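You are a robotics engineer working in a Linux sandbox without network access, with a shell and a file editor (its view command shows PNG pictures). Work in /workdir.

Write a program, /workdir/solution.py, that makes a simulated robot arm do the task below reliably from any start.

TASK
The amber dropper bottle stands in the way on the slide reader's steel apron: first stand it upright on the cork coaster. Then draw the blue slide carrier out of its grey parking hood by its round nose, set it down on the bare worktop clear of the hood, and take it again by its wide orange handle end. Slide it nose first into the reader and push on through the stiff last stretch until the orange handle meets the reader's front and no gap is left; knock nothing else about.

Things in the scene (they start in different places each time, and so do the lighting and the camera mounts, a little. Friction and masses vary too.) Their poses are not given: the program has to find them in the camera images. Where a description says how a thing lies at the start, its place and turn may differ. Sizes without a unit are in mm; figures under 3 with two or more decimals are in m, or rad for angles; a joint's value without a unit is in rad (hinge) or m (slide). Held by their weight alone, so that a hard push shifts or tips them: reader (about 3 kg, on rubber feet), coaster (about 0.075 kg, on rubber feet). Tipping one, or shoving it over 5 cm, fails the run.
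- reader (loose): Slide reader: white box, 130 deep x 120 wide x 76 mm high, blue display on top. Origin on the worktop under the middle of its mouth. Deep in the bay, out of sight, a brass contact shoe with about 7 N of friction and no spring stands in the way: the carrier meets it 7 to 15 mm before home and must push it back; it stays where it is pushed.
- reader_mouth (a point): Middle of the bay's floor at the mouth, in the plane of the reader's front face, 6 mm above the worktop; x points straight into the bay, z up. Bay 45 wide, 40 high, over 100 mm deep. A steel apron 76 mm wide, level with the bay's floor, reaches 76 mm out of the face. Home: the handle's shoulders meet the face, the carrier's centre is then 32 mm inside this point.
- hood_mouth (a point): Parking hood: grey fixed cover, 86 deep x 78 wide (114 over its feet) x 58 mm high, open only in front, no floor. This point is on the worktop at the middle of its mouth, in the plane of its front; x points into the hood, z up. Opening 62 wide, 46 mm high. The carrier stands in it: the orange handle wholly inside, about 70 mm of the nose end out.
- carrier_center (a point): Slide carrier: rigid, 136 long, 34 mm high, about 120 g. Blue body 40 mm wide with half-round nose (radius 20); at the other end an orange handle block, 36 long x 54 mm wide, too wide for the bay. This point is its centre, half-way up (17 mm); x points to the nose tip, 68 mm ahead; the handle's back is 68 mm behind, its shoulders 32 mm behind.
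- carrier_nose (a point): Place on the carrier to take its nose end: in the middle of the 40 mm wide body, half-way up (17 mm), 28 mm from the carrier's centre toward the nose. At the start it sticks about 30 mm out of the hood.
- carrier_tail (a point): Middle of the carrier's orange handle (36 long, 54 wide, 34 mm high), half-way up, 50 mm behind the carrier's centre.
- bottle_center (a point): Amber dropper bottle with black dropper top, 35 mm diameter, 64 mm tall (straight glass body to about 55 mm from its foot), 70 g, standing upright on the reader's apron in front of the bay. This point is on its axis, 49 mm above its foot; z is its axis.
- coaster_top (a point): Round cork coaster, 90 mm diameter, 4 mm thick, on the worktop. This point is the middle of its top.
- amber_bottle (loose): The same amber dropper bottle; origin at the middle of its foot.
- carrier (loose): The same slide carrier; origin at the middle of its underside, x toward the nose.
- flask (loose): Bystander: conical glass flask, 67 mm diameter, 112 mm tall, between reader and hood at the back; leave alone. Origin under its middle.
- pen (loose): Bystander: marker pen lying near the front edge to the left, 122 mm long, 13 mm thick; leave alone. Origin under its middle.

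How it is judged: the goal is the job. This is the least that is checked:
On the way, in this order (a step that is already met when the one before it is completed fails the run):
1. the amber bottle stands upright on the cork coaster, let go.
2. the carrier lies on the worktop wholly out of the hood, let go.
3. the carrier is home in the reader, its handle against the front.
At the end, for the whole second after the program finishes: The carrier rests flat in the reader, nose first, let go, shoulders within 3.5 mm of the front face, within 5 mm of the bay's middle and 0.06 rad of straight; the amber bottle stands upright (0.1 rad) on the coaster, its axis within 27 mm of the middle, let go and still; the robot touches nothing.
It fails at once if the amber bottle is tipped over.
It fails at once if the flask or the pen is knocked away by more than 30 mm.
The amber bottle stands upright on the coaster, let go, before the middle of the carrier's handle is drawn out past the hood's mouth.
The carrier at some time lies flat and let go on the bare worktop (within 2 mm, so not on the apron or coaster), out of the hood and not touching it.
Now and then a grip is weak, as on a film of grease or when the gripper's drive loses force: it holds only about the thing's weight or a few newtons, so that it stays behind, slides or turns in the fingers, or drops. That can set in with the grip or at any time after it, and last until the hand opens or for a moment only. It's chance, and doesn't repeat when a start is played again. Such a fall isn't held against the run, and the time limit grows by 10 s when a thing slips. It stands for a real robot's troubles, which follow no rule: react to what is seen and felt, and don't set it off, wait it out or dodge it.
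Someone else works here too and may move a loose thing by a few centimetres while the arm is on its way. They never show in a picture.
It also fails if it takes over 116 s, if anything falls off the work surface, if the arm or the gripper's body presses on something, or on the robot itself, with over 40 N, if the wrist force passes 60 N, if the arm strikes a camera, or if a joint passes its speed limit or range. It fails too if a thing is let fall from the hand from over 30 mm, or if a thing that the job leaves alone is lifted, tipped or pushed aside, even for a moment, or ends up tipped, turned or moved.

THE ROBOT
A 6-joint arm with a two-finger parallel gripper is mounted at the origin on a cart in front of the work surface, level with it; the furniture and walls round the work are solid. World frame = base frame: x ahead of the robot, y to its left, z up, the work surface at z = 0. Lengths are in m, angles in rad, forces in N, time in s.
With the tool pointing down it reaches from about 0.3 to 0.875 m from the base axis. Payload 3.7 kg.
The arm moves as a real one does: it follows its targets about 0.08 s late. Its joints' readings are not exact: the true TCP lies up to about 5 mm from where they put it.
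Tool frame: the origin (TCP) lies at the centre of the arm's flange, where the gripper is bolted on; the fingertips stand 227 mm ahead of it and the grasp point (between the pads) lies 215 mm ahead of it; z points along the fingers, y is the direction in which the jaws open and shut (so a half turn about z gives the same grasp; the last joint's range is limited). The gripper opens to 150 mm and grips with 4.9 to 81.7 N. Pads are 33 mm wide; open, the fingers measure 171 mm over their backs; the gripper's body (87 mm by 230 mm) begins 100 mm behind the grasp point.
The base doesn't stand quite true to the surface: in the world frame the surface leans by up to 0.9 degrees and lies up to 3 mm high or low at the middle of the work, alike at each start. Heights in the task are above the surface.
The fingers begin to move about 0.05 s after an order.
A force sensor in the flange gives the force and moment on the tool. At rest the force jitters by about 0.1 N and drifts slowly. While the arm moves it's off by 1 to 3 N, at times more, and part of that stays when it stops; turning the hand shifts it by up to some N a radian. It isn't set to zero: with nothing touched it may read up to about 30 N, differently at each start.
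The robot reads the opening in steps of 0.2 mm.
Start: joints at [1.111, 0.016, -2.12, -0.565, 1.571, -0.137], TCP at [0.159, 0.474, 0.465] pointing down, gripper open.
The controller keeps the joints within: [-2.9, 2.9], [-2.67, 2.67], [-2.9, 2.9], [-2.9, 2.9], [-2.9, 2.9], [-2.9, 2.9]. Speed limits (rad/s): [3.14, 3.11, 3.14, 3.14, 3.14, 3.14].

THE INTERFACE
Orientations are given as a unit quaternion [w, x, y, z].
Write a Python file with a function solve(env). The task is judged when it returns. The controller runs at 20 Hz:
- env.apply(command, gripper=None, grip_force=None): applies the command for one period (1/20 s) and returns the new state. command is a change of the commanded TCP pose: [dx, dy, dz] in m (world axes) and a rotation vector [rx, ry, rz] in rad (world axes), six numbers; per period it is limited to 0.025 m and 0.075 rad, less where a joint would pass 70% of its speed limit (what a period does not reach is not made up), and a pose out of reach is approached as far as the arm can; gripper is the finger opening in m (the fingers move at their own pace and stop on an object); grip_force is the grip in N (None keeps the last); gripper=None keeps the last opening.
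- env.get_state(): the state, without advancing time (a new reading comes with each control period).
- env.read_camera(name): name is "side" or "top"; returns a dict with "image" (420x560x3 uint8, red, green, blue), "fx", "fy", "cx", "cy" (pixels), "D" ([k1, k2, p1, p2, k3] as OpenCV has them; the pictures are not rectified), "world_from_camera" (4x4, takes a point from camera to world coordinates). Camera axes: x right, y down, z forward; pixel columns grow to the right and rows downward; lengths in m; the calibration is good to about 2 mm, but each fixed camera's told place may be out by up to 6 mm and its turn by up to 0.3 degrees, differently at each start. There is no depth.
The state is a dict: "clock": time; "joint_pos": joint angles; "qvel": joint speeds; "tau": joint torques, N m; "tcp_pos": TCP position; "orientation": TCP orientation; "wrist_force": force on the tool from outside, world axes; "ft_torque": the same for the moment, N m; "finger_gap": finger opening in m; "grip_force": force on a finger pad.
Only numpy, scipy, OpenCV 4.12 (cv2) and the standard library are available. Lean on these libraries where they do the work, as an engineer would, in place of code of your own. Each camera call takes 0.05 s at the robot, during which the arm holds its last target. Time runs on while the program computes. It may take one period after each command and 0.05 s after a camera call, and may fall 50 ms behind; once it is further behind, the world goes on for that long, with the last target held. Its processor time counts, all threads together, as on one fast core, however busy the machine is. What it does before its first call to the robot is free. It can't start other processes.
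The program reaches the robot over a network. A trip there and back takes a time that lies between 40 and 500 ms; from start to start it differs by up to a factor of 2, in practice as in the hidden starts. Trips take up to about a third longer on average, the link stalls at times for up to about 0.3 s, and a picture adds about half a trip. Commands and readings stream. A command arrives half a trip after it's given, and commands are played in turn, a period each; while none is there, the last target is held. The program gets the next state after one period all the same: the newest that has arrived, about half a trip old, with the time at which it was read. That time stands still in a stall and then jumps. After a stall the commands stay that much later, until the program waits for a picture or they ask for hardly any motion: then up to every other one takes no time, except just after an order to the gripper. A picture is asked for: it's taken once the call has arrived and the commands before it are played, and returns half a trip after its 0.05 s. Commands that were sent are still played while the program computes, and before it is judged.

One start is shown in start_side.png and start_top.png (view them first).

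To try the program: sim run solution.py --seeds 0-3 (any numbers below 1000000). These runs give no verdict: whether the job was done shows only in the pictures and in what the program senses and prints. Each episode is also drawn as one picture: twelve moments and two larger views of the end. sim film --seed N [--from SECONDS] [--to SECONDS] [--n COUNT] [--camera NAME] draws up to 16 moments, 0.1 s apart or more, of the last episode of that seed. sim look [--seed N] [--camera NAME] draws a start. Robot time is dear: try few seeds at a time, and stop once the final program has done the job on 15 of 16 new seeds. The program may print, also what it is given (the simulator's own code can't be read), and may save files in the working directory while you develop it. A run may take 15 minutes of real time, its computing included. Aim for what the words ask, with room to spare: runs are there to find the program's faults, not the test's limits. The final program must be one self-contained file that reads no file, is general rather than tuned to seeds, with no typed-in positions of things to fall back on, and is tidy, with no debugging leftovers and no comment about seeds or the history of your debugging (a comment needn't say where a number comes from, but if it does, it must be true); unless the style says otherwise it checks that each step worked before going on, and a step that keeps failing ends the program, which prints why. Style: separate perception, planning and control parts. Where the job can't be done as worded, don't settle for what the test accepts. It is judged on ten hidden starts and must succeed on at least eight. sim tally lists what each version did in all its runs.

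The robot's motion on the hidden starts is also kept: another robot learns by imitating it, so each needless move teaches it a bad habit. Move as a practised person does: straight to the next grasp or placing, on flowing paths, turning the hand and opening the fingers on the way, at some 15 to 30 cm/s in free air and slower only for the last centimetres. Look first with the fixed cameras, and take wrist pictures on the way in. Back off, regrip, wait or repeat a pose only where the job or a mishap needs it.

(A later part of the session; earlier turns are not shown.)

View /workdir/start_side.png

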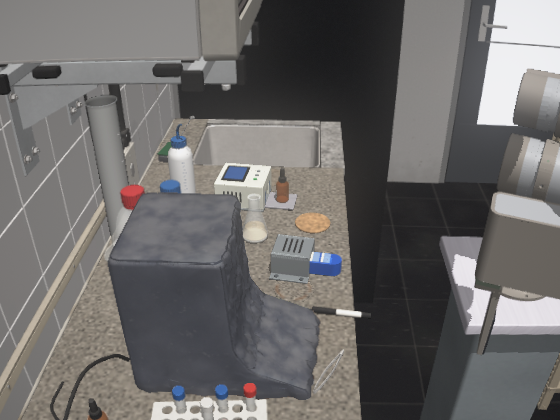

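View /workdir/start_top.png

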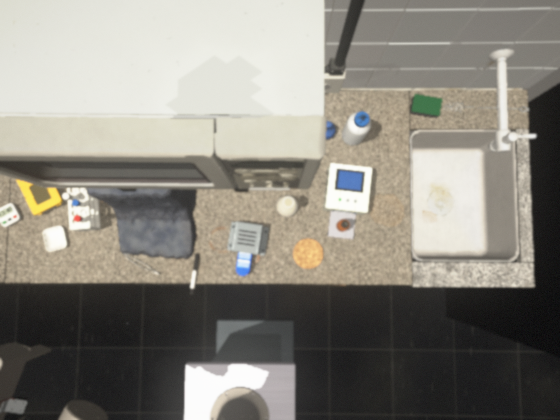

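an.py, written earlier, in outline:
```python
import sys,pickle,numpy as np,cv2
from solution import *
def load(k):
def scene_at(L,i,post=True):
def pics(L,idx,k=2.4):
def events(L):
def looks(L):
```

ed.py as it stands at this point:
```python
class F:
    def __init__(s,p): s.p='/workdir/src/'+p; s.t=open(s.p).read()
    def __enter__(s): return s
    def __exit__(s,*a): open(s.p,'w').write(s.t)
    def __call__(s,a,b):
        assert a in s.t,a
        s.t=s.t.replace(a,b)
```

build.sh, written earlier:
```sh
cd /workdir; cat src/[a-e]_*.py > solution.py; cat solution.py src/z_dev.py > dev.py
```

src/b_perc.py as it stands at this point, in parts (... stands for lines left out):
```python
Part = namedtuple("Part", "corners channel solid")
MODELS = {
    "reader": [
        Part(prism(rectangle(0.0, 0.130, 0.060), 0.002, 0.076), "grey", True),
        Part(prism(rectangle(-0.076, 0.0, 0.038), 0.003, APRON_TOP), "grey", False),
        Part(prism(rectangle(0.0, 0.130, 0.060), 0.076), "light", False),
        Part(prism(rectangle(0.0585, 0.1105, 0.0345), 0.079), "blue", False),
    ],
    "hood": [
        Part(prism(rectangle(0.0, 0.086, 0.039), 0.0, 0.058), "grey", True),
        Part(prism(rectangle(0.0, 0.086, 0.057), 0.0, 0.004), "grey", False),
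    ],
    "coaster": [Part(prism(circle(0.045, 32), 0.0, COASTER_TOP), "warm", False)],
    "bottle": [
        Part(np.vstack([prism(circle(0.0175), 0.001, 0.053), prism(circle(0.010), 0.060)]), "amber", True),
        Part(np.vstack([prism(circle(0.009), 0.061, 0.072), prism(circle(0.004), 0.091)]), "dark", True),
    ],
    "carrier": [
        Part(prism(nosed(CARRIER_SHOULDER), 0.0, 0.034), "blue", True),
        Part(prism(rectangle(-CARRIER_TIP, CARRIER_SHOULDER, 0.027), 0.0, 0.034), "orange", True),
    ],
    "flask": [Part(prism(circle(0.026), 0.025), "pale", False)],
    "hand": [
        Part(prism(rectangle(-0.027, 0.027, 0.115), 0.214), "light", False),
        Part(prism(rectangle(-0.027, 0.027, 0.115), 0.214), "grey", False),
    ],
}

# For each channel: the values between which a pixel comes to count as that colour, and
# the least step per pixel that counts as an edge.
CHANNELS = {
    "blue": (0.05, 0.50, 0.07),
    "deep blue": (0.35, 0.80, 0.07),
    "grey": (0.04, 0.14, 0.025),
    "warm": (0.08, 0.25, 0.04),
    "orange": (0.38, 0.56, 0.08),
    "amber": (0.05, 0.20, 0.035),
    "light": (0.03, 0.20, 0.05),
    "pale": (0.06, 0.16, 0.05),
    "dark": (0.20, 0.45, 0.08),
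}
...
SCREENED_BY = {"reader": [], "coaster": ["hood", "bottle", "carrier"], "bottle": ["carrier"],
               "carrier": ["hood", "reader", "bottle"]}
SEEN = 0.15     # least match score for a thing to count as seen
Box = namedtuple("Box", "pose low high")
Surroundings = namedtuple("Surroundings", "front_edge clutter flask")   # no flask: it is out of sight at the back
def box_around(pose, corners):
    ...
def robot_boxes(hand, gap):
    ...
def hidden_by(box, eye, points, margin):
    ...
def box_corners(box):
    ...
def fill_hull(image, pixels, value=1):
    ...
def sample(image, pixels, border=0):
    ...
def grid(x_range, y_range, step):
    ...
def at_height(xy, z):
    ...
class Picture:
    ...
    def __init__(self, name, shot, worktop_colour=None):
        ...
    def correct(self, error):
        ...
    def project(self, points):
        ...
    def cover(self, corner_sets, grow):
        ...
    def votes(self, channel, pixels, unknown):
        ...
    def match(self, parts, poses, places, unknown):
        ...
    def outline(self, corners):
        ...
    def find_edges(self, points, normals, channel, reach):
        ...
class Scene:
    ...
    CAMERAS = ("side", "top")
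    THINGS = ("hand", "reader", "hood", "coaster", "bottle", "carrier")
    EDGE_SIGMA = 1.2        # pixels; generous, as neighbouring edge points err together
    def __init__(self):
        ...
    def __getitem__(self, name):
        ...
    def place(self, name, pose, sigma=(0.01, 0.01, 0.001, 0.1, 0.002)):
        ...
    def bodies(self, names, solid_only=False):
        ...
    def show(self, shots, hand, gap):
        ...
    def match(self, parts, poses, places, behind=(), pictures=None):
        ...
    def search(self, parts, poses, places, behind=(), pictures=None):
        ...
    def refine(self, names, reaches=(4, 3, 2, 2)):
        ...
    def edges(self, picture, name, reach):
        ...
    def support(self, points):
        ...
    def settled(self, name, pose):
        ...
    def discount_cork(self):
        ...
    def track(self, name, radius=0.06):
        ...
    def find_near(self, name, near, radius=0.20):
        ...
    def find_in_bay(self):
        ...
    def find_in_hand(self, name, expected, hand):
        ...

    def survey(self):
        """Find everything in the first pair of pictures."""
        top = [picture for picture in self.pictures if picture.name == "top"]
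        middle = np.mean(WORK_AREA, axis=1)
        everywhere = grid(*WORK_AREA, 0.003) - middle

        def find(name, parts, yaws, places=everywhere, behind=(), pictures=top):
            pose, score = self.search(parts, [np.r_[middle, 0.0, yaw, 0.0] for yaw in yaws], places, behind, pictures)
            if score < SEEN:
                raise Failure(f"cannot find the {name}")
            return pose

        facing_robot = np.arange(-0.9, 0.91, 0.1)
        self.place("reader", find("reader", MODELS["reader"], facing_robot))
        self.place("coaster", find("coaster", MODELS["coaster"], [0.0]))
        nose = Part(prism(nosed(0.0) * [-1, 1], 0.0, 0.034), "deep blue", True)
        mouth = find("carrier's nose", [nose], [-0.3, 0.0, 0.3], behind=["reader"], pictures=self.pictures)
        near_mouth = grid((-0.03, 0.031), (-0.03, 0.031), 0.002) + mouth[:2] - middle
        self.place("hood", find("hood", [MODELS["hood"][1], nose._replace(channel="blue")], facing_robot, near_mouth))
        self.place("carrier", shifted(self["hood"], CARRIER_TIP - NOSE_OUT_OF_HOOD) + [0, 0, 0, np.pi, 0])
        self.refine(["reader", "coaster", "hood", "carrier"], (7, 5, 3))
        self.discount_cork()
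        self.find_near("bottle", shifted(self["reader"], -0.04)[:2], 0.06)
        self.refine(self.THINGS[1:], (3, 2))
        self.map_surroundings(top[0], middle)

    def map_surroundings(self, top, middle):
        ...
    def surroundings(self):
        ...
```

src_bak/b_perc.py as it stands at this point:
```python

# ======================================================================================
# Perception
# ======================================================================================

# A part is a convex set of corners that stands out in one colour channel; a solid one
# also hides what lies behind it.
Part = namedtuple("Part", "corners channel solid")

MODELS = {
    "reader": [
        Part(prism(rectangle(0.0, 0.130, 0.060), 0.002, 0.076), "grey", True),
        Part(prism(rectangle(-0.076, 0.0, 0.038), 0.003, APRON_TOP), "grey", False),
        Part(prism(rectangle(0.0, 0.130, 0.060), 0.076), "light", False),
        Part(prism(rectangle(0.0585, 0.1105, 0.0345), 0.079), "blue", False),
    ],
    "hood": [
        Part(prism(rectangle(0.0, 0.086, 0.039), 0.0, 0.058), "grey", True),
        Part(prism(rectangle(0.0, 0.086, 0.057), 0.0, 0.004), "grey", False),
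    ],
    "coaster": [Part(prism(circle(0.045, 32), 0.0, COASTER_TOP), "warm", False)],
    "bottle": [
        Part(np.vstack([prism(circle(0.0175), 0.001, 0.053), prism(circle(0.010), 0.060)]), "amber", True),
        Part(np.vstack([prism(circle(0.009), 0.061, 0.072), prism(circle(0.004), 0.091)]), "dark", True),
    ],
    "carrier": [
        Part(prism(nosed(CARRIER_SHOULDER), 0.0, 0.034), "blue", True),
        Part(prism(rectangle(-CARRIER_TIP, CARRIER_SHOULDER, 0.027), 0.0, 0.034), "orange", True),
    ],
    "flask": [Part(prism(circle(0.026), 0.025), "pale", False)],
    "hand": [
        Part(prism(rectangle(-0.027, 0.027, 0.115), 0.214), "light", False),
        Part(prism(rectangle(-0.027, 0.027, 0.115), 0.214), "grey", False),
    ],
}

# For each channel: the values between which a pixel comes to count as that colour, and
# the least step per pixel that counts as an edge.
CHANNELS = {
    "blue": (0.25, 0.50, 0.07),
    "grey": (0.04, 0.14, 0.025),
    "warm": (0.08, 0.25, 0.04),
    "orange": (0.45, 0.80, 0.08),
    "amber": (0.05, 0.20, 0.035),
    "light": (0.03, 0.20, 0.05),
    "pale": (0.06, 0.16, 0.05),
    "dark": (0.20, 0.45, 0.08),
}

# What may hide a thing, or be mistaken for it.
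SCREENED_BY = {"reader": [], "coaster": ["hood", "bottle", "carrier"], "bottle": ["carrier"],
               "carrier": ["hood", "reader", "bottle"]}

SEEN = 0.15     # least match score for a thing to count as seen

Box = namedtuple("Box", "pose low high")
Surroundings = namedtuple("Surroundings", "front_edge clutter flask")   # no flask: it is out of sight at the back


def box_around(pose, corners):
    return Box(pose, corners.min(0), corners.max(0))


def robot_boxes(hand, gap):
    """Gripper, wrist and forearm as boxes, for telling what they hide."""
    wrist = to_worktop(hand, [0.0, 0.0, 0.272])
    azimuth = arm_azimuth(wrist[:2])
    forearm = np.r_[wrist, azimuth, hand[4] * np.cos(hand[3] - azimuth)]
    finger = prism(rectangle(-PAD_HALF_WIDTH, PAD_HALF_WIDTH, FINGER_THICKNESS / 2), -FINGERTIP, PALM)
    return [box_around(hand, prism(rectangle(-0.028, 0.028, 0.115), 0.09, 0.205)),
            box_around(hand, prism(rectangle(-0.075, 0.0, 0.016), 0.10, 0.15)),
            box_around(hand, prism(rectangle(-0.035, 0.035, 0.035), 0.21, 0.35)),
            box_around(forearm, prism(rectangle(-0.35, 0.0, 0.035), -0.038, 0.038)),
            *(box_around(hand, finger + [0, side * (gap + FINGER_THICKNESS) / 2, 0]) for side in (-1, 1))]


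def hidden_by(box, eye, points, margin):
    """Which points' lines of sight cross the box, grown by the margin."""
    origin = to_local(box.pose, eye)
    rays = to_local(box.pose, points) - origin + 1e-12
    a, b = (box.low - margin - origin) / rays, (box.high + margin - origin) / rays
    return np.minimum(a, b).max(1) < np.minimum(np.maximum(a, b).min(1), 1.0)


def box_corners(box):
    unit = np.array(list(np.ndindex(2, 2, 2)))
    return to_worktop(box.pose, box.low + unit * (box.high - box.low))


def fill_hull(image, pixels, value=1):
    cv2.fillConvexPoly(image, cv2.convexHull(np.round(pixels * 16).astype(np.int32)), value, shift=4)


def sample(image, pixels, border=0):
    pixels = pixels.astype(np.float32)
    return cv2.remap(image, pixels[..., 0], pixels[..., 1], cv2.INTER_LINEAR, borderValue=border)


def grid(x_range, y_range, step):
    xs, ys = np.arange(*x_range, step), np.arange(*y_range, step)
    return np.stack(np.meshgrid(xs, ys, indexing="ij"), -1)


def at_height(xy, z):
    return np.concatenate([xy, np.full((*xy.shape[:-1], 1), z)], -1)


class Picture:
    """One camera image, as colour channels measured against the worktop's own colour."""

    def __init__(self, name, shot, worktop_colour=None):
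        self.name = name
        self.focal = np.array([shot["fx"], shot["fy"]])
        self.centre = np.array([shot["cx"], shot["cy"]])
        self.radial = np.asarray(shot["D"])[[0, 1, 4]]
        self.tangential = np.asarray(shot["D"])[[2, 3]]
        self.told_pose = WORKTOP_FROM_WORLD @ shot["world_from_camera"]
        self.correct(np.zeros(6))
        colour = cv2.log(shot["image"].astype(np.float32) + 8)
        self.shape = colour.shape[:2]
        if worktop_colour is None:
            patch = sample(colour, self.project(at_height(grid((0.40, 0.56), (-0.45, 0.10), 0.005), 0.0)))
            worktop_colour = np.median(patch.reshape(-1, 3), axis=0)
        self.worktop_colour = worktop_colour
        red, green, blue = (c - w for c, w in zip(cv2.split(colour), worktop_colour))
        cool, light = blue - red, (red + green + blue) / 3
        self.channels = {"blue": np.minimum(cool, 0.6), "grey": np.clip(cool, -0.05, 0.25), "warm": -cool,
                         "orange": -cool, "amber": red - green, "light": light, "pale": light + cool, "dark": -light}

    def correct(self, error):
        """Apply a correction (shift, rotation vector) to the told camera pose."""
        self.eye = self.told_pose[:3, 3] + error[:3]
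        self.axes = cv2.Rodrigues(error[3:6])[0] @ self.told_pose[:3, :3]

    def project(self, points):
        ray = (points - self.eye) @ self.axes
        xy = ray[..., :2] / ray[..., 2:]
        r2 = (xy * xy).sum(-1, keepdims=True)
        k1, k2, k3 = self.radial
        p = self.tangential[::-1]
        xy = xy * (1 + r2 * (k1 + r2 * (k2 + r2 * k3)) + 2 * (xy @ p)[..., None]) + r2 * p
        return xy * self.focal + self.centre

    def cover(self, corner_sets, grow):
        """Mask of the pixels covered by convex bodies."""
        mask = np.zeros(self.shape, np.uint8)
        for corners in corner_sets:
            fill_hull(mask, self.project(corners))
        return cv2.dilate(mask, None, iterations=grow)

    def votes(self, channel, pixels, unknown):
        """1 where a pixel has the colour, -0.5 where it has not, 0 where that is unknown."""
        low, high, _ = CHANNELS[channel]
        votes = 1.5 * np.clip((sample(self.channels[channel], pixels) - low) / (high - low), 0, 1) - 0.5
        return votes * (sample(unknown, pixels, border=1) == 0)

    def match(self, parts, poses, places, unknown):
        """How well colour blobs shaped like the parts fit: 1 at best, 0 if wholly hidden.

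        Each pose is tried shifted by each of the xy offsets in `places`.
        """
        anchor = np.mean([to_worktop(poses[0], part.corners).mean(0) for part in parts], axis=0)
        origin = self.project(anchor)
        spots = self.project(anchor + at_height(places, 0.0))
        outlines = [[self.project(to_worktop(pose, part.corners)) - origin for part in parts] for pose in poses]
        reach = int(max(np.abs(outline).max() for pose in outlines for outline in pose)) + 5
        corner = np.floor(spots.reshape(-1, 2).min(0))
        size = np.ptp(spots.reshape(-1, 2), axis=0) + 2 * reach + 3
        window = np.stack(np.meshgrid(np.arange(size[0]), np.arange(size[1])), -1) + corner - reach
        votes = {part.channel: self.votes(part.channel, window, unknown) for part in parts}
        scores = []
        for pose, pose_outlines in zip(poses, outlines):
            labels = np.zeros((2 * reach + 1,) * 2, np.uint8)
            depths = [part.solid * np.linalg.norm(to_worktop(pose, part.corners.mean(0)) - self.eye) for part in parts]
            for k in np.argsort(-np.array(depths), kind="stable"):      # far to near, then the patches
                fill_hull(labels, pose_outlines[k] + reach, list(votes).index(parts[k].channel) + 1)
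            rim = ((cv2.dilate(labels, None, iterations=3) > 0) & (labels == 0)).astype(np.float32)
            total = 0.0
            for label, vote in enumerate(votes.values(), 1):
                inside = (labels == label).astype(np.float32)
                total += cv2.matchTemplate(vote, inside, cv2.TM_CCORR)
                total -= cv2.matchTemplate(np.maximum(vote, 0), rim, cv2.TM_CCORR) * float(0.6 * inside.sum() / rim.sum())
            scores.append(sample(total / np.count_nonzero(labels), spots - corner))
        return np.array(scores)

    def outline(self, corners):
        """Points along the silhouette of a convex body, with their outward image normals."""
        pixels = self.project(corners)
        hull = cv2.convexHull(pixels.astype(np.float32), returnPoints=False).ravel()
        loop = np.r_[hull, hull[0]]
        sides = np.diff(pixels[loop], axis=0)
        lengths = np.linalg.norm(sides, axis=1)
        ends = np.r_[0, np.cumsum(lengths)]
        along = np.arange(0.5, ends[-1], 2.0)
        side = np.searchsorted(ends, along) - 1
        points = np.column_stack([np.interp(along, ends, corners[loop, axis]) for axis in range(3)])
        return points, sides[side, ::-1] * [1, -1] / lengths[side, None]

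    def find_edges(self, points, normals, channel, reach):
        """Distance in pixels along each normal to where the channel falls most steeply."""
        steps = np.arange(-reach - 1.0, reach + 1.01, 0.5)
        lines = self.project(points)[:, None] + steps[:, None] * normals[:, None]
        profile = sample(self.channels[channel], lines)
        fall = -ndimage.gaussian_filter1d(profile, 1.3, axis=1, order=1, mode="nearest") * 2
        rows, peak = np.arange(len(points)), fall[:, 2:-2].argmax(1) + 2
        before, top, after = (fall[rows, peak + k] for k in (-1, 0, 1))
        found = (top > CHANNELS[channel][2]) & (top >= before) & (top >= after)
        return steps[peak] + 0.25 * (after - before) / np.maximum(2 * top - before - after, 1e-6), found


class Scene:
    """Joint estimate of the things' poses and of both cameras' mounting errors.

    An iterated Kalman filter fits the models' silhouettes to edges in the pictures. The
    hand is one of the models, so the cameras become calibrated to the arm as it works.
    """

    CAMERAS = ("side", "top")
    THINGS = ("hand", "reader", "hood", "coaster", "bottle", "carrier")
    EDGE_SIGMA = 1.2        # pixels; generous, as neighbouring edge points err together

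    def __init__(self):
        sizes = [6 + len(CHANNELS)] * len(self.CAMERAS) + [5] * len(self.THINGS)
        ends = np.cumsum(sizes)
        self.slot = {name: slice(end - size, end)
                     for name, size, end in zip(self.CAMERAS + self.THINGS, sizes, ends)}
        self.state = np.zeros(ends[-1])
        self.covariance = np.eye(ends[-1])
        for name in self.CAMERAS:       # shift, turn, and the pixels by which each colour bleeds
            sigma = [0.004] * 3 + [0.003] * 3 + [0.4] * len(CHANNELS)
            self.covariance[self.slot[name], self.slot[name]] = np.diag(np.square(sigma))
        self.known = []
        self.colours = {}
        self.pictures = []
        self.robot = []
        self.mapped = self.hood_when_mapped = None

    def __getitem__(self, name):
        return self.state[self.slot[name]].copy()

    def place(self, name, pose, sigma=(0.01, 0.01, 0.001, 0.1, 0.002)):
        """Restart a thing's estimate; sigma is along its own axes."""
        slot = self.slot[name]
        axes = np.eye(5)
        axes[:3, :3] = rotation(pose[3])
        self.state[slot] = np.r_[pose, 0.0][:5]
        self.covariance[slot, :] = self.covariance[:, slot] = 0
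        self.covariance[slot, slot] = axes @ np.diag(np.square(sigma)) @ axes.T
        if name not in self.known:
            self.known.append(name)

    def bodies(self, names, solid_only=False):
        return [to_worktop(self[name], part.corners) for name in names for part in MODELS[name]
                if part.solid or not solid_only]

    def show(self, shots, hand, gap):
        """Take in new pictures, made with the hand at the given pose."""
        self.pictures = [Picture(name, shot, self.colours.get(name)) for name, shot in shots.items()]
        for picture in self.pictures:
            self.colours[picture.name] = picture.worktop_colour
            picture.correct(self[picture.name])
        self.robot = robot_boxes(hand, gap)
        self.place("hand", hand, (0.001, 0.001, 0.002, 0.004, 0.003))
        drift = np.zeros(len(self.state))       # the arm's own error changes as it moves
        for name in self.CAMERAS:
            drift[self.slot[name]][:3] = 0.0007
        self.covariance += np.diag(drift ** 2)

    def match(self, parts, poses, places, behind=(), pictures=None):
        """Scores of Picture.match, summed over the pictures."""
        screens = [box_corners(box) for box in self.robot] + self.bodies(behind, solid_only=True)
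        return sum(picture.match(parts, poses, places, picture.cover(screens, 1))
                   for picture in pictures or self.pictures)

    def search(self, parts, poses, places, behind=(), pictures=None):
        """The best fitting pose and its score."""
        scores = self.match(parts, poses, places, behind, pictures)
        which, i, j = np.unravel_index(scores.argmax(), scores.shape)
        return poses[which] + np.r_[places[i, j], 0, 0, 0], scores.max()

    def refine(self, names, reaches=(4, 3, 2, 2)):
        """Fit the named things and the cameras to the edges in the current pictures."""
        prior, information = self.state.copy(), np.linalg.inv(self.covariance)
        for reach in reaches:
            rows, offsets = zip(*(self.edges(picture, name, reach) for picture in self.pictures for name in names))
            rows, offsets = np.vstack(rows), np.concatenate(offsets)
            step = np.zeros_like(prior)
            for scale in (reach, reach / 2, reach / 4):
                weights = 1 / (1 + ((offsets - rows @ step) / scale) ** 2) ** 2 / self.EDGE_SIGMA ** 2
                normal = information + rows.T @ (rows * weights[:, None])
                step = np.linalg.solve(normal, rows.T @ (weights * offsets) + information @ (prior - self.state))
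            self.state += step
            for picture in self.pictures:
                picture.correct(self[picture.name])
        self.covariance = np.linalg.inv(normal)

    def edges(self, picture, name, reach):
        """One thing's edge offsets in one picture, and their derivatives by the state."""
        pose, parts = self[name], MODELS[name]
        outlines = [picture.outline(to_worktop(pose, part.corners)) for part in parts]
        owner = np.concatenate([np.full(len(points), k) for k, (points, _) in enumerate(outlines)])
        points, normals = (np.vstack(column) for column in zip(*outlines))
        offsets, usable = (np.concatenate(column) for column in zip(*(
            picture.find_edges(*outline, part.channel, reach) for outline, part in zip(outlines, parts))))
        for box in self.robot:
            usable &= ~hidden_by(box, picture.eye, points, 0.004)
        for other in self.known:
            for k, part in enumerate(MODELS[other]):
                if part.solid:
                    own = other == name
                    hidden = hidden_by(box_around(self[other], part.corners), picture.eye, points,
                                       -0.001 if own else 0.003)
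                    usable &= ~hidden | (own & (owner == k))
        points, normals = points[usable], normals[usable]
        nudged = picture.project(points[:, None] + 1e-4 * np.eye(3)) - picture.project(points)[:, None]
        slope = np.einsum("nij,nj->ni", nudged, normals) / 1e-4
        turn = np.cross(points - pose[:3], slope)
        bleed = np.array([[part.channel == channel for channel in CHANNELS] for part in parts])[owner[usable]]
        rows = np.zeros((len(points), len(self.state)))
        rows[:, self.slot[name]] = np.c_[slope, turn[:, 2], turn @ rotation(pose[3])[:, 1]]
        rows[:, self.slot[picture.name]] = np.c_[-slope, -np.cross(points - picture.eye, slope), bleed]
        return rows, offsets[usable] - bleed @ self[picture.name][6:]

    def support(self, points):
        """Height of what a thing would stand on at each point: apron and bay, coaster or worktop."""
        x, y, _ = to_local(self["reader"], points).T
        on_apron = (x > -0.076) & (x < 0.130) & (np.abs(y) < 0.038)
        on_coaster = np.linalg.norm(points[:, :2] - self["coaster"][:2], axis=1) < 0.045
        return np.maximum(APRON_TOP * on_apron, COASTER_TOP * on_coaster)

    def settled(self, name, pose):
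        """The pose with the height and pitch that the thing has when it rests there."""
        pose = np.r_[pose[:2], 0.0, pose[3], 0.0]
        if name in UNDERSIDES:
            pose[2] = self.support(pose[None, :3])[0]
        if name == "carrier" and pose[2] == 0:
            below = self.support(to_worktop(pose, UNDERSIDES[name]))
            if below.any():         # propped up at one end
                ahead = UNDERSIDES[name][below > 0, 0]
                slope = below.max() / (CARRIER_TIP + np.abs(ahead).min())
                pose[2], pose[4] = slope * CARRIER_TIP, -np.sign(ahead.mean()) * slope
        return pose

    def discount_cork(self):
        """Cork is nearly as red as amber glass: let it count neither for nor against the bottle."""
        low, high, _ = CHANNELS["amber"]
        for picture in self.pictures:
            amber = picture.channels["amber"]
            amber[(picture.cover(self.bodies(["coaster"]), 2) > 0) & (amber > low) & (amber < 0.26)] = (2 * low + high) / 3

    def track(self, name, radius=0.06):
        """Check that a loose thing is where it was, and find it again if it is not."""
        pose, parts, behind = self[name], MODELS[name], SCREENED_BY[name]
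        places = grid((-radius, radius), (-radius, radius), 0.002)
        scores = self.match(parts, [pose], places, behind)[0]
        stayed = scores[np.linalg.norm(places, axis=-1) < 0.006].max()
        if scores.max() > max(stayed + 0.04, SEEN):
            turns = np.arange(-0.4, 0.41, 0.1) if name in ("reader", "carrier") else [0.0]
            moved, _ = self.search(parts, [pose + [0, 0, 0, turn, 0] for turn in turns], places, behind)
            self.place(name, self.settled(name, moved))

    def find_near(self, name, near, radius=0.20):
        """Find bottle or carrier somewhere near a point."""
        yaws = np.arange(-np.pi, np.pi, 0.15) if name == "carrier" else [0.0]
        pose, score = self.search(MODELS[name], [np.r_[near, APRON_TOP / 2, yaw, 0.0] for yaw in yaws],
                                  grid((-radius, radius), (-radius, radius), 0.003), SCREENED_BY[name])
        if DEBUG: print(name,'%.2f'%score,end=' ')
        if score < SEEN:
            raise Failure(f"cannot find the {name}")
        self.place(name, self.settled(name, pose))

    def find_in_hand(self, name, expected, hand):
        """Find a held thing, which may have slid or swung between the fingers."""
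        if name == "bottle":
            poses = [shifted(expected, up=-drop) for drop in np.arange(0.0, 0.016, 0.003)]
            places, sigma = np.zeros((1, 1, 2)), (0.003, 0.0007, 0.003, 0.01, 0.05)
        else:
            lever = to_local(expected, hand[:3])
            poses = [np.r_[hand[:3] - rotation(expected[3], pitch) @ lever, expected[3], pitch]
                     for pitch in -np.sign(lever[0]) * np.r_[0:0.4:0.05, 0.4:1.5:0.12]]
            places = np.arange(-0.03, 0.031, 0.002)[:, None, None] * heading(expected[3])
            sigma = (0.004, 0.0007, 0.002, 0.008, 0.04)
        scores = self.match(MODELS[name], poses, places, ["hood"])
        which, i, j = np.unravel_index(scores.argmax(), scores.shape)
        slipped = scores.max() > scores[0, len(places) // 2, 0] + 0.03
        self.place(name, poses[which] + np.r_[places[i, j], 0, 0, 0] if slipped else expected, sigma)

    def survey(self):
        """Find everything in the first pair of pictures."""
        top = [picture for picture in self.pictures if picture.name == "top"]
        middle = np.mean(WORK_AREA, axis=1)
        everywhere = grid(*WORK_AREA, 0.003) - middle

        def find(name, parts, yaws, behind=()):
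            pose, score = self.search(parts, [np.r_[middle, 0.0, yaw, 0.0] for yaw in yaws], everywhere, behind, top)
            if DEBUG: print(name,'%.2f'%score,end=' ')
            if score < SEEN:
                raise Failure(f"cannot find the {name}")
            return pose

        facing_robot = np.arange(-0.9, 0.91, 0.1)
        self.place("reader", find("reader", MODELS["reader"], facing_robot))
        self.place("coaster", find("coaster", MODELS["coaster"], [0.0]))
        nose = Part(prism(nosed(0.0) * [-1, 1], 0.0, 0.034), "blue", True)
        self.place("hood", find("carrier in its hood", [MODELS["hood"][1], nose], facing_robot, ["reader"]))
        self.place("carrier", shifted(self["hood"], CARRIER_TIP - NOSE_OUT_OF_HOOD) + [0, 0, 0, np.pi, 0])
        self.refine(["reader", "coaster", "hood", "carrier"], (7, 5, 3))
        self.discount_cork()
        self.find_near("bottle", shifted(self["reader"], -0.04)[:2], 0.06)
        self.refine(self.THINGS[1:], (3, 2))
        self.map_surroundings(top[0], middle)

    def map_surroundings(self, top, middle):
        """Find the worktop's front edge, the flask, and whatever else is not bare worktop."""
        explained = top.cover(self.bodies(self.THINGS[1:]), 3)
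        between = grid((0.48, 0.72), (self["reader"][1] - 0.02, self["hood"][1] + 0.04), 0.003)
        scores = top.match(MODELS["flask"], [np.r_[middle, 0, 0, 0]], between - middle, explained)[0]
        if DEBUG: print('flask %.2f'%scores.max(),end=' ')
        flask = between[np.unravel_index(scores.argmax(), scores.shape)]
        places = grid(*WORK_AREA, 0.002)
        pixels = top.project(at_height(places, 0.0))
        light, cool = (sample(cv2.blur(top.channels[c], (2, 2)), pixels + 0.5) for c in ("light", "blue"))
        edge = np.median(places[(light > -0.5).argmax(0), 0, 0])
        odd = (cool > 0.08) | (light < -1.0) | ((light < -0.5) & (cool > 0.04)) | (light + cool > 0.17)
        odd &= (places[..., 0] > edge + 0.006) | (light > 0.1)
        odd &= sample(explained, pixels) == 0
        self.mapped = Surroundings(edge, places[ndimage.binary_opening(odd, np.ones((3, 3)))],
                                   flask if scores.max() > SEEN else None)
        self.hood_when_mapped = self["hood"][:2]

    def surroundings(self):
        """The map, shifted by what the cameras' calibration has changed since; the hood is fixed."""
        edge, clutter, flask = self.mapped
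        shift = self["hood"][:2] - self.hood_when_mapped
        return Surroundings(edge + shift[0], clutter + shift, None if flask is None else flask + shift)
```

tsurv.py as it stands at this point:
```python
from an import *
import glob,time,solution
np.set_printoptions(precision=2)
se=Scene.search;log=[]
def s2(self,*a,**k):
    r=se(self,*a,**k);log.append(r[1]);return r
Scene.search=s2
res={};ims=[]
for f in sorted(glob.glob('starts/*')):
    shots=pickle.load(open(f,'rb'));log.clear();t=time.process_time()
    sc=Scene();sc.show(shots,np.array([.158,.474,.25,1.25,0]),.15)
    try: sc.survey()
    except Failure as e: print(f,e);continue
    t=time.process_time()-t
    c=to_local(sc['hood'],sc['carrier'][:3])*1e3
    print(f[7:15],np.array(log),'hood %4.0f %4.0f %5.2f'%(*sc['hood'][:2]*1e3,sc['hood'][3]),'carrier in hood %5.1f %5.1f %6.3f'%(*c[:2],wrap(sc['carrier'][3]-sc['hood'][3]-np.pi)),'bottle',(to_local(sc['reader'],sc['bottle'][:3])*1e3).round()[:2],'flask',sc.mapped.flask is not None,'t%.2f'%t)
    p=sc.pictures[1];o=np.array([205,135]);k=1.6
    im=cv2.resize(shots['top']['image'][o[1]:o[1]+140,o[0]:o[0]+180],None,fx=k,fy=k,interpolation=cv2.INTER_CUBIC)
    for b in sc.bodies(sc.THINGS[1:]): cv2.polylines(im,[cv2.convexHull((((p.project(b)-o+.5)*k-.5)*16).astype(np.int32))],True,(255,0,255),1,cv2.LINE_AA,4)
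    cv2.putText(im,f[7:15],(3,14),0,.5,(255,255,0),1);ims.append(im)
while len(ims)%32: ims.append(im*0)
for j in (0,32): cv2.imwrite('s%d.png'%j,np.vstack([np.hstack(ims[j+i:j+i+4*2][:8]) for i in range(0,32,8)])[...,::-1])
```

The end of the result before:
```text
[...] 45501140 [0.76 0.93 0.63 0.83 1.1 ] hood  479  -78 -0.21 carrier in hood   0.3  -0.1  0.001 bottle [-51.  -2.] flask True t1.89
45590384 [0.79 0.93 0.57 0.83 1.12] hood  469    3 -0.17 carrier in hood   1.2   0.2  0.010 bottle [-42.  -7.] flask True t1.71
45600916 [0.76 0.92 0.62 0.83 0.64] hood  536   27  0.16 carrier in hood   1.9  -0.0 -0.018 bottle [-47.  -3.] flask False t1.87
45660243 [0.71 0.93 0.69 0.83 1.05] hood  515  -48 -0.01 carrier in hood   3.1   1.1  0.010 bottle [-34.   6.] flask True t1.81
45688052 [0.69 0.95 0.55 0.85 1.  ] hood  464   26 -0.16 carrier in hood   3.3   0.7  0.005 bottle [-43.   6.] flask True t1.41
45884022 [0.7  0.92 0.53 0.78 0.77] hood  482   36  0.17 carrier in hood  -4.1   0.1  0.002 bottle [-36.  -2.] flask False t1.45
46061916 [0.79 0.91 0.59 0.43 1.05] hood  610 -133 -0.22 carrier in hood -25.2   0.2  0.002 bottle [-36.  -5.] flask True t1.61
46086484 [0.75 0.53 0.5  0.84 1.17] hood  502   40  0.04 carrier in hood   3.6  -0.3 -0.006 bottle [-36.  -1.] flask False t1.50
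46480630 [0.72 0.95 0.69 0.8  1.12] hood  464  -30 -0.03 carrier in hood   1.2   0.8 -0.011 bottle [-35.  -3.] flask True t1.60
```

```bash
cd /workdir && cat > tshow.py <<'E'
from an import *
ims=[]
for k in sys.argv[1:]:
    shots=pickle.load(open(f'starts/{k}.pkl','rb'))
    sc=Scene();sc.show(shots,np.array([.158,.474,.25,1.25,0]),.15);sc.survey()
    print(k,*['%s %s'%(n,sc[n][[0,1,3]]*1e3) for n in sc.THINGS[1:]],sc.mapped.flask)
    for p in sc.pictures:
        o=np.array([205,125]) if p.name=='top' else np.array([200,130]);z=2.8
        im=cv2.resize(shots[p.name]['image'][o[1]:o[1]+160,o[0]:o[0]+175],None,fx=z,fy=z,interpolation=cv2.INTER_CUBIC)
        for b in sc.bodies(sc.THINGS[1:]): cv2.polylines(im,[cv2.convexHull((((p.project(b)-o+.5)*z-.5)*16).astype(np.int32))],True,(255,0,255),1,cv2.LINE_AA,4)
        cv2.putText(im,k,(3,14),0,.5,(255,255,0),1);ims.append(im)
while len(ims)%4: ims.append(im*0)
cv2.imwrite('v.png',np.vstack([np.hstack(ims[i:i+4]) for i in range(0,len(ims),4)])[...,::-1])
E
python3 tshow.py 46061916 44352868 44397254 44697161 44832861 43681888
```

View /workdir/v.png

```text
46061916 reader [ 513.7 -297.  -225.7] hood [ 609.6 -133.1 -218.4] coaster [ 447.9 -168.3    1.9] bottle [ 477.8 -293.9    1. ] carrier [ 585.1 -127.4 2924.8] [ 0.7 -0.3]
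44352868 reader [ 577.9 -355.9 -284.3] hood [ 613.3 -150.4  170.9] coaster [ 445.9 -250.5   -9. ] bottle [ 541.  -339.3    0.3] carrier [ 610.8 -149.9 3319.8] [ 0.7 -0.3]
44397254 reader [ 475.5 -414.8  -94.4] hood [618.8  42.7 101.9] coaster [ 567.1 -121.6  -11.6] bottle [ 428.9 -421.1    3.7] carrier [ 622.3   44.6 3258.7] [ 0.7 -0.2]
44697161 reader [ 562.4 -306.3 -212.9] hood [543.5  45.1 148.5] coaster [451.8 -67.2  -1.1] bottle [ 514.9 -303.9    2.5] carrier [ 547.3   46.1 3270.2] [ 0.7 -0.2]
44832861 reader [ 599.8 -384.4 -224.9] hood [ 615.2  -72.8 -172.5] coaster [ 515.8 -144.5    4.7] bottle [ 558.  -374.6   -3.6] carrier [ 608.8  -71.7 2932.7] [ 0.7 -0.2]
43681888 reader [ 557.4 -305.9 -305.5] hood [487.2   9.9  -6.2] coaster [ 475.1 -195.8   -1.4] bottle [ 514.7 -287.1    9. ] carrier [ 488.3   11.4 3149.9] [ 0.7 -0.2]
```

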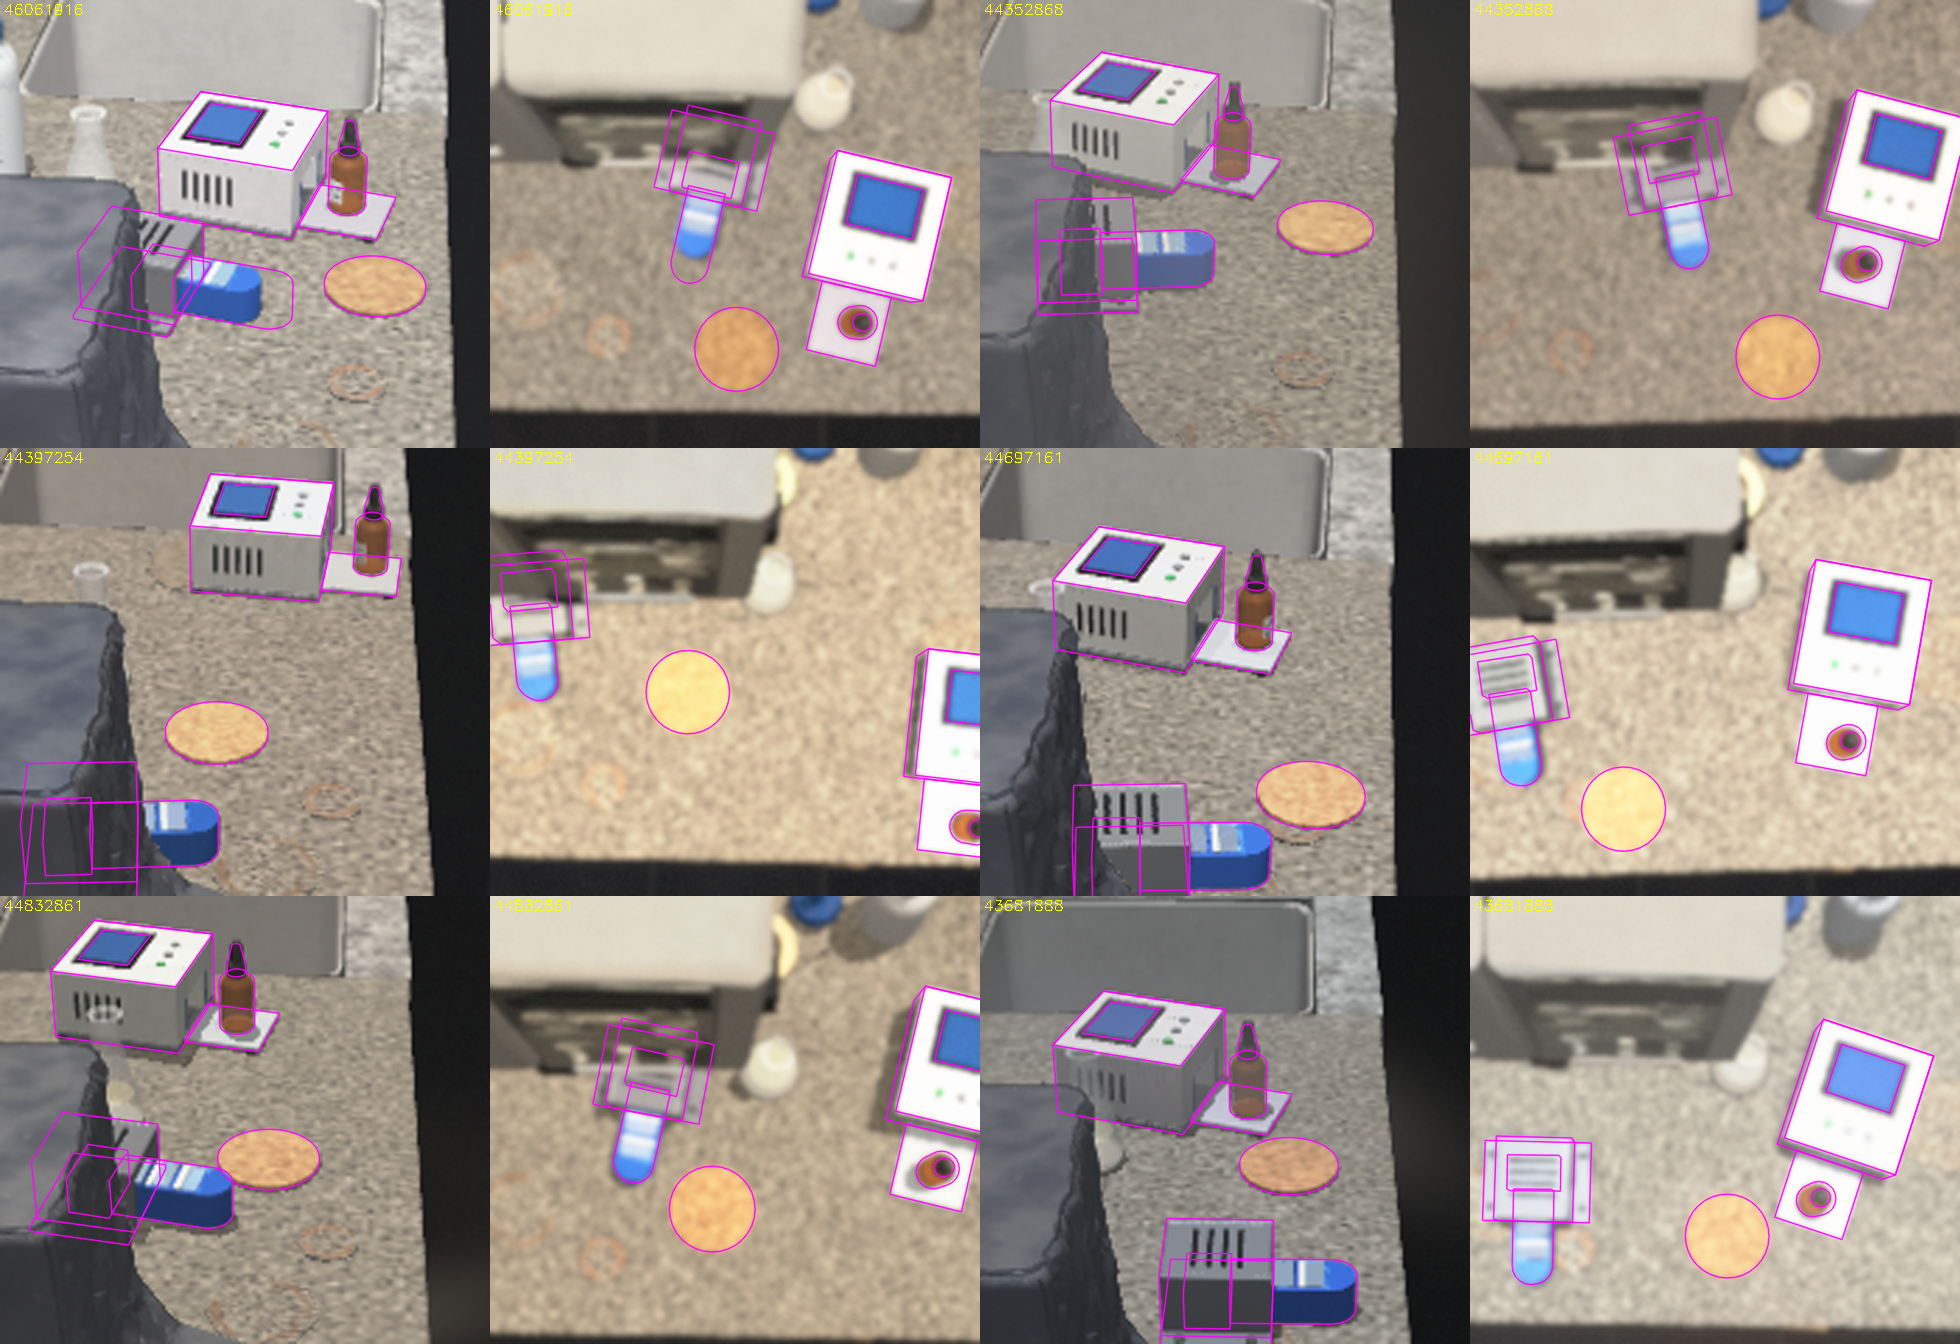

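```bash
cd /workdir && python3 - <<'E'
from ed import F
with F('b_perc.py') as r:
    r('"deep blue": (0.35, 0.80, 0.07)','"deep blue": (0.20, 0.75, 0.07)')
    r('places=everywhere, behind=(), pictures=top):','places=everywhere, behind=(), pictures=None):')
    r('find("reader", MODELS["reader"], facing_robot)','find("reader", MODELS["reader"], facing_robot, pictures=top)')
    r('behind=["reader"], pictures=self.pictures)','behind=["reader"])')
    r('''        near_mouth = grid((-0.03, 0.031), (-0.03, 0.031), 0.002) + mouth[:2] - middle
        self.place("hood", find("hood", [MODELS["hood"][1], nose._replace(channel="blue")], facing_robot, near_mouth))
''','''        near_mouth = grid((-0.02, 0.021), (-0.02, 0.021), 0.002) + mouth[:2] - middle
        front = Part(prism(rectangle(0.0, 0.025, 0.057), 0.0, 0.004), "grey", False)    # the shelf may hide the rest
        self.place("hood", find("hood", [front, nose._replace(channel="blue")], facing_robot, near_mouth, pictures=top))
''')
E
sh build.sh; python3 - <<'E'
s=open('tsurv.py').read()
s=s.replace("    r=se(self,*a,**k);log.append(r[1]);return r","""    r=se(self,*a,**k);log.append(r[1])
    if a[2].shape[0]>100:
        S=last['s'].max(0);d=np.linalg.norm(a[2]+a[1][0][:2]-r[0][:2],axis=-1);log.append(S[d>.08].max())
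    return r
m=Scene.match;last={}
def mm(self,*a,**k):
    last['s']=r=m(self,*a,**k);return r
Scene.match=mm""")
open('tsurv.py','w').write(s)
E
python3 tsurv.py > new2.txt; cut -c1-160 new2.txt
```

```text
42187012 [ 0.78  0.42  1.51 -0.53  0.66  0.    0.63  0.93] hood  509   34  0.10 carrier in hood  -5.5   0.8 -0.025 bottle [-40.  10.] flask False t0.97
42200127 [ 0.64  0.45  1.61 -0.47  0.83  0.    0.7   0.93] hood  606   -5  0.21 carrier in hood  -4.5  -0.1 -0.006 bottle [-38.  -5.] flask True t1.25
42333197 [ 0.78  0.42  1.47 -0.56  1.    0.    0.77  0.96] hood  527   57 -0.15 carrier in hood   1.3   0.9  0.004 bottle [-47.   9.] flask True t1.28
42354607 [ 0.7   0.45  1.25 -0.57  0.72  0.    0.7   0.67] hood  502 -107  0.21 carrier in hood   0.2  -0.3  0.006 bottle [-39.   1.] flask True t1.28
42355941 [ 0.76  0.41  1.33 -0.62  0.73  0.    0.64  0.78] hood  508   13 -0.23 carrier in hood  -3.1  -0.4  0.001 bottle [-36.   2.] flask False t1.52
42430255 [ 0.79  0.4   1.57 -0.39  0.87  0.    0.69  1.01] hood  485   -9  0.08 carrier in hood  -0.7   0.9 -0.012 bottle [-39.  -2.] flask True t1.41
42453504 [ 0.71  0.4   1.09 -0.48  0.66  0.    0.64  1.01] hood  463   47  0.12 carrier in hood  -3.0   0.2 -0.023 bottle [-44. -13.] flask True t1.54
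42457186 [ 0.63  0.38  1.6  -0.47  0.86  0.    0.65  1.27] hood  508  -30 -0.04 carrier in hood  -5.8  -0.1 -0.009 bottle [-40.  -2.] flask True t1.22
42518142 [ 0.76  0.42  1.39 -0.44  0.82  0.    0.67  1.06] hood  496  -51  0.09 carrier in hood  -2.4  -0.3 -0.006 bottle [-39.   6.] flask True t1.36
42656862 [ 0.68  0.26  1.47 -0.51  0.74  0.    0.66  0.95] hood  485   28  0.02 carrier in hood  -1.1   0.6 -0.012 bottle [-36.   8.] flask True t1.60
42676558 [ 0.73  0.47  1.82 -0.42  1.01  0.    0.7   1.06] hood  495   45 -0.01 carrier in hood   0.0   0.8  0.012 bottle [-36.   3.] flask True t1.47
42683120 [ 0.71  0.42  1.51 -0.43  0.77  0.    0.71  1.03] hood  514 -125 -0.11 carrier in hood   2.8   0.3  0.023 bottle [-37.   6.] flask True t1.43
42706284 [ 0.72  0.44  1.69 -0.59  0.92  0.    0.71  0.95] hood  493  -16  0.10 carrier in hood   1.3   0.2  0.005 bottle [-32.  -9.] flask True t1.36
42755864 [ 0.69  0.43  1.6  -0.51  0.91  0.    0.66  1.15] hood  506   11  0.23 carrier in hood  -5.1   0.5 -0.036 bottle [-43.  -1.] flask True t1.38
42854404 [ 0.75  0.46  1.64 -0.59  0.85  0.    0.71  0.75] hood  515   12  0.10 carrier in hood  -0.9   1.0 -0.018 bottle [-39.   7.] flask True t1.46
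42859320 [ 0.73  0.42  1.54 -0.34  0.76  0.    0.63  1.03] hood  470   -1  0.23 carrier in hood  -4.6   0.3  0.003 bottle [-36. -11.] flask True t1.34
42967353 [ 0.77  0.35  1.72 -0.53  0.88  0.    0.63  0.8 ] hood  477   41  0.11 carrier in hood  -5.8   0.8  0.005 bottle [-51.  -7.] flask True t1.59
42969281 [ 0.76  0.43  1.79 -0.51  0.99  0.    0.74  0.97] hood  499   20  0.04 carrier in hood   1.6  -0.4  0.018 bottle [-40.   3.] flask True t1.40
42992472 [ 0.75  0.49  1.38 -0.61  0.81  0.    0.72  0.7 ] hood  606   44 -0.06 carrier in hood  -6.1   0.5 -0.013 bottle [-49.  -9.] flask True t1.32
43085773 [ 0.78  0.41  1.84 -0.57  1.05  0.    0.7   0.85] hood  514   -5 -0.05 carrier in hood  -2.9   0.8 -0.012 bottle [-51.  -9.] flask False t1.24
43088161 [ 0.7   0.4   1.19 -0.51  0.58  0.    0.59  1.16] hood  475  -40  0.01 carrier in hood  -4.6   0.3 -0.010 bottle [-47. -13.] flask True t1.52
43096043 [ 0.74  0.45  1.18 -0.48  0.98  0.    0.68  1.05] hood  514  -38 -0.23 carrier in hood  -4.9   1.1 -0.017 bottle [-43.  11.] flask True t1.34
43103144 [ 0.78  0.44  1.6  -0.61  0.92  0.    0.73  0.83] hood  605   39  0.10 carrier in hood  -2.0   0.2  0.007 bottle [-39.   4.] flask True t1.24
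43218118 [ 0.77  0.38  1.5  -0.52  0.67  0.    0.69  0.91] hood  511  -43  0.05 carrier in hood   3.5   0.8 -0.016 bottle [-43.  -5.] flask True t1.53
43220407 [ 0.76  0.42  1.36 -0.59  0.8   0.    0.77  0.78] hood  520  -15 -0.19 carrier in hood   3.2   0.2 -0.005 bottle [-40.  -6.] flask True t1.36
43232124 [ 0.71  0.39  1.25 -0.42  0.86  0.    0.68  1.25] hood  529 -120 -0.23 carrier in hood  -6.6  -0.3 -0.004 bottle [-32.   2.] flask True t1.36
43302957 [ 0.76  0.48  1.53 -0.49  0.72  0.    0.72  0.84] hood  524  -58  0.11 carrier in hood   0.2   0.6 -0.014 bottle [-40.  -9.] flask True t1.44
43304733 [ 0.72  0.44  1.56 -0.54  0.9   0.    0.63  0.95] hood  470  -93  0.03 carrier in hood  -2.7  -0.4 -0.007 bottle [-41.   7.] flask True t1.19
43480266 [ 0.71  0.28  1.63 -0.46  0.94  0.    0.69  1.01] hood  502   48 -0.07 carrier in hood  -1.5   2.0  0.008 bottle [-40.  10.] flask False t1.59
43491424 [ 0.69  0.42  1.62 -0.64  0.89  0.    0.73  0.78] hood  495   31 -0.06 carrier in hood   3.8   0.4 -0.008 bottle [-42. -14.] flask False t1.37
43504383 [ 0.72  0.44  1.79 -0.57  0.9   0.    0.68  0.82] hood  528   10  0.19 carrier in hood  -5.3  -0.6  0.006 bottle [-52.  -7.] flask True t1.38
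43551645 [ 0.76  0.38  1.72 -0.52  0.81  0.    0.64  0.95] hood  481   26  0.22 carrier in hood  -4.2   1.0 -0.009 bottle [-48.   6.] flask False t1.34
43577837 [ 0.73  0.47  1.73 -0.63  0.96  0.    0.73  0.73] hood  527  -46  0.14 carrier in hood   1.3  -0.1 -0.011 bottle [-32.   1.] flask True t1.45
43660478 [ 0.77  0.47  1.58 -0.44  0.91  0.    0.68  1.15] hood  463   38 -0.17 carrier in hood  -2.8   0.5 -0.006 bottle [-40. -11.] flask True t1.36
43681888 [ 0.68  0.29  1.54 -0.6   0.59  0.    0.68  0.65] hood  488   10 -0.01 carrier in hood   1.1   1.5  0.015 bottle [-46.   5.] flask True t1.34
43872963 [ 0.76  0.36  1.79 -0.39  0.93  0.    0.69  1.03] hood  478   49 -0.08 carrier in hood   0.5   0.3  0.015 bottle [-52.  10.] flask True t1.90
44059678 [ 0.73  0.42  1.55 -0.33  0.79  0.    0.57  1.17] hood  512   46 -0.24 carrier in hood  -4.3   0.4  0.006 bottle [-38.  -7.] flask True t1.66
44075034 [ 0.72  0.39  1.55 -0.48  0.71  0.    0.64  1.02] hood  510   46  0.09 carrier in hood   1.2   0.5  0.013 bottle [-43.  10.] flask True t1.20
44352868 [ 0.74  0.46  1.61 -0.47  0.61  0.    0.7   0.86] hood  614 -150  0.17 carrier in hood  -2.4   0.9  0.007 bottle [-40.   6.] flask True t1.27
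44372220 [ 0.73  0.49  1.2  -0.54  0.73  0.    0.75  1.03] hood  483  -87  0.15 carrier in hood  -1.8   0.6  0.025 bottle [-35.  -8.] flask True t1.44
44372634 [ 0.74  0.4   1.65 -0.6   0.84  0.    0.68  0.93] hood  608   40  0.17 carrier in hood  -4.3  -0.1 -0.020 bottle [-38.  -1.] flask True t1.25
44397254 [ 0.68  0.4   1.3  -0.52  0.87  0.    0.77  0.85] hood  619   43  0.10 carrier in hood   3.6   1.6  0.019 bottle [-46. -11.] flask True t1.28
44468079 [ 0.64  0.46  1.4  -0.61  0.84  0.    0.69  0.9 ] hood  493 -112 -0.21 carrier in hood  -4.4  -0.4  0.011 bottle [-46. -11.] flask True t1.31
44609640 [ 0.74  0.47  1.37 -0.5   0.82  0.    0.62  0.95] hood  507   52 -0.24 carrier in hood  -6.5  -0.0  0.005 bottle [-44. -11.] flask True t1.37
44635072 [ 0.75  0.41  1.73 -0.51  0.91  0.    0.65  0.83] hood  517   23  0.12 carrier in hood  -5.3   0.2 -0.023 bottle [-47.  -8.] flask True t1.35
44697161 [ 0.72  0.31  1.22 -0.5   0.91  0.    0.74  1.  ] hood  543   44  0.15 carrier in hood   3.9   0.5 -0.020 bottle [-47.  -8.] flask True t1.35
44832861 [ 0.73  0.49  1.49 -0.49  0.85  0.    0.68  1.11] hood  617  -74 -0.17 carrier in hood  -6.6  -0.0 -0.035 bottle [-43.   0.] flask True t1.39
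45068611 [ 0.73  0.48  1.58 -0.48  1.02  0.    0.74  0.98] hood  539   42  0.19 carrier in hood  -0.6  -0.6 -0.004 bottle [-51.  -8.] flask False t1.32
45176630 [ 0.71  0.5   1.54 -0.64  0.97  0.    0.7   0.71] hood  473    7 -0.10 carrier in hood   2.2   1.6 -0.005 bottle [-48.   0.] flask True t1.57
45309052 [ 0.72  0.45  1.38 -0.41  0.81  0.    0.64  1.  ] hood  479 -102  0.17 carrier in hood  -3.5  -0.9  0.010 bottle [-42. -10.] flask True t1.50
45465195 [ 0.77  0.46  1.18 -0.6   0.85  0.    0.75  0.84] hood  491   -6 -0.05 carrier in hood  -0.5  -0.8 -0.008 bottle [-46.   5.] flask False t1.34
45482487 [ 0.78  0.41  1.61 -0.31  0.81  0.    0.65  1.18] hood  478   14  0.11 carrier in hood  -0.7   1.1 -0.015 bottle [-35. -13.] flask True t1.36
45494509 [ 0.75  0.41  1.51 -0.57  0.79  0.    0.64  0.74] hood  529  -72 -0.09 carrier in hood  -5.5   1.3 -0.002 bottle [-37.  -2.] flask False t1.41
45501140 [ 0.76  0.42  1.55 -0.4   0.89  0.    0.69  1.1 ] hood  479  -78 -0.21 carrier in hood   0.3  -0.1  0.001 bottle [-51.  -2.] flask True t1.32
45590384 [ 0.79  0.41  1.77 -0.42  0.83  0.    0.66  1.12] hood  468    3 -0.17 carrier in hood   1.2   0.1  0.010 bottle [-42.  -7.] flask True t1.47
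45600916 [ 0.76  0.41  1.71 -0.64  0.85  0.    0.71  0.64] hood  536   26  0.16 carrier in hood   1.8  -0.0 -0.018 bottle [-47.  -3.] flask False t1.35
45660243 [ 0.71  0.39  1.67 -0.45  0.97  0.    0.74  1.05] hood  515  -48 -0.01 carrier in hood   3.1   1.1  0.010 bottle [-34.   6.] flask True t1.46
45688052 [ 0.69  0.42  1.7  -0.51  0.83  0.    0.71  1.  ] hood  464   26 -0.16 carrier in hood   3.3   0.7  0.005 bottle [-43.   6.] flask True t1.34
45884022 [ 0.7   0.47  1.4  -0.54  0.75  0.    0.66  0.77] hood  482   36  0.17 carrier in hood  -4.1   0.1  0.003 bottle [-36.  -2.] flask False t1.29
46061916 [ 0.79  0.43  1.64 -0.51  0.85  0.    0.74  1.05] hood  612 -133 -0.22 carrier in hood   2.8   0.2 -0.009 bottle [-36.  -5.] flask True t1.32
46086484 [ 0.75  0.35  0.47 -0.42  0.71  0.    0.7   1.17] hood  501   38  0.04 carrier in hood   3.5  -0.3 -0.005 bottle [-36.  -1.] flask False t1.27
46480630 [ 0.72  0.33  1.64 -0.38  0.97  0.    0.69  1.12] hood  464  -30 -0.03 carrier in hood   1.1   1.3  0.003 bottle [-35.  -3.] flask True t1.51
```

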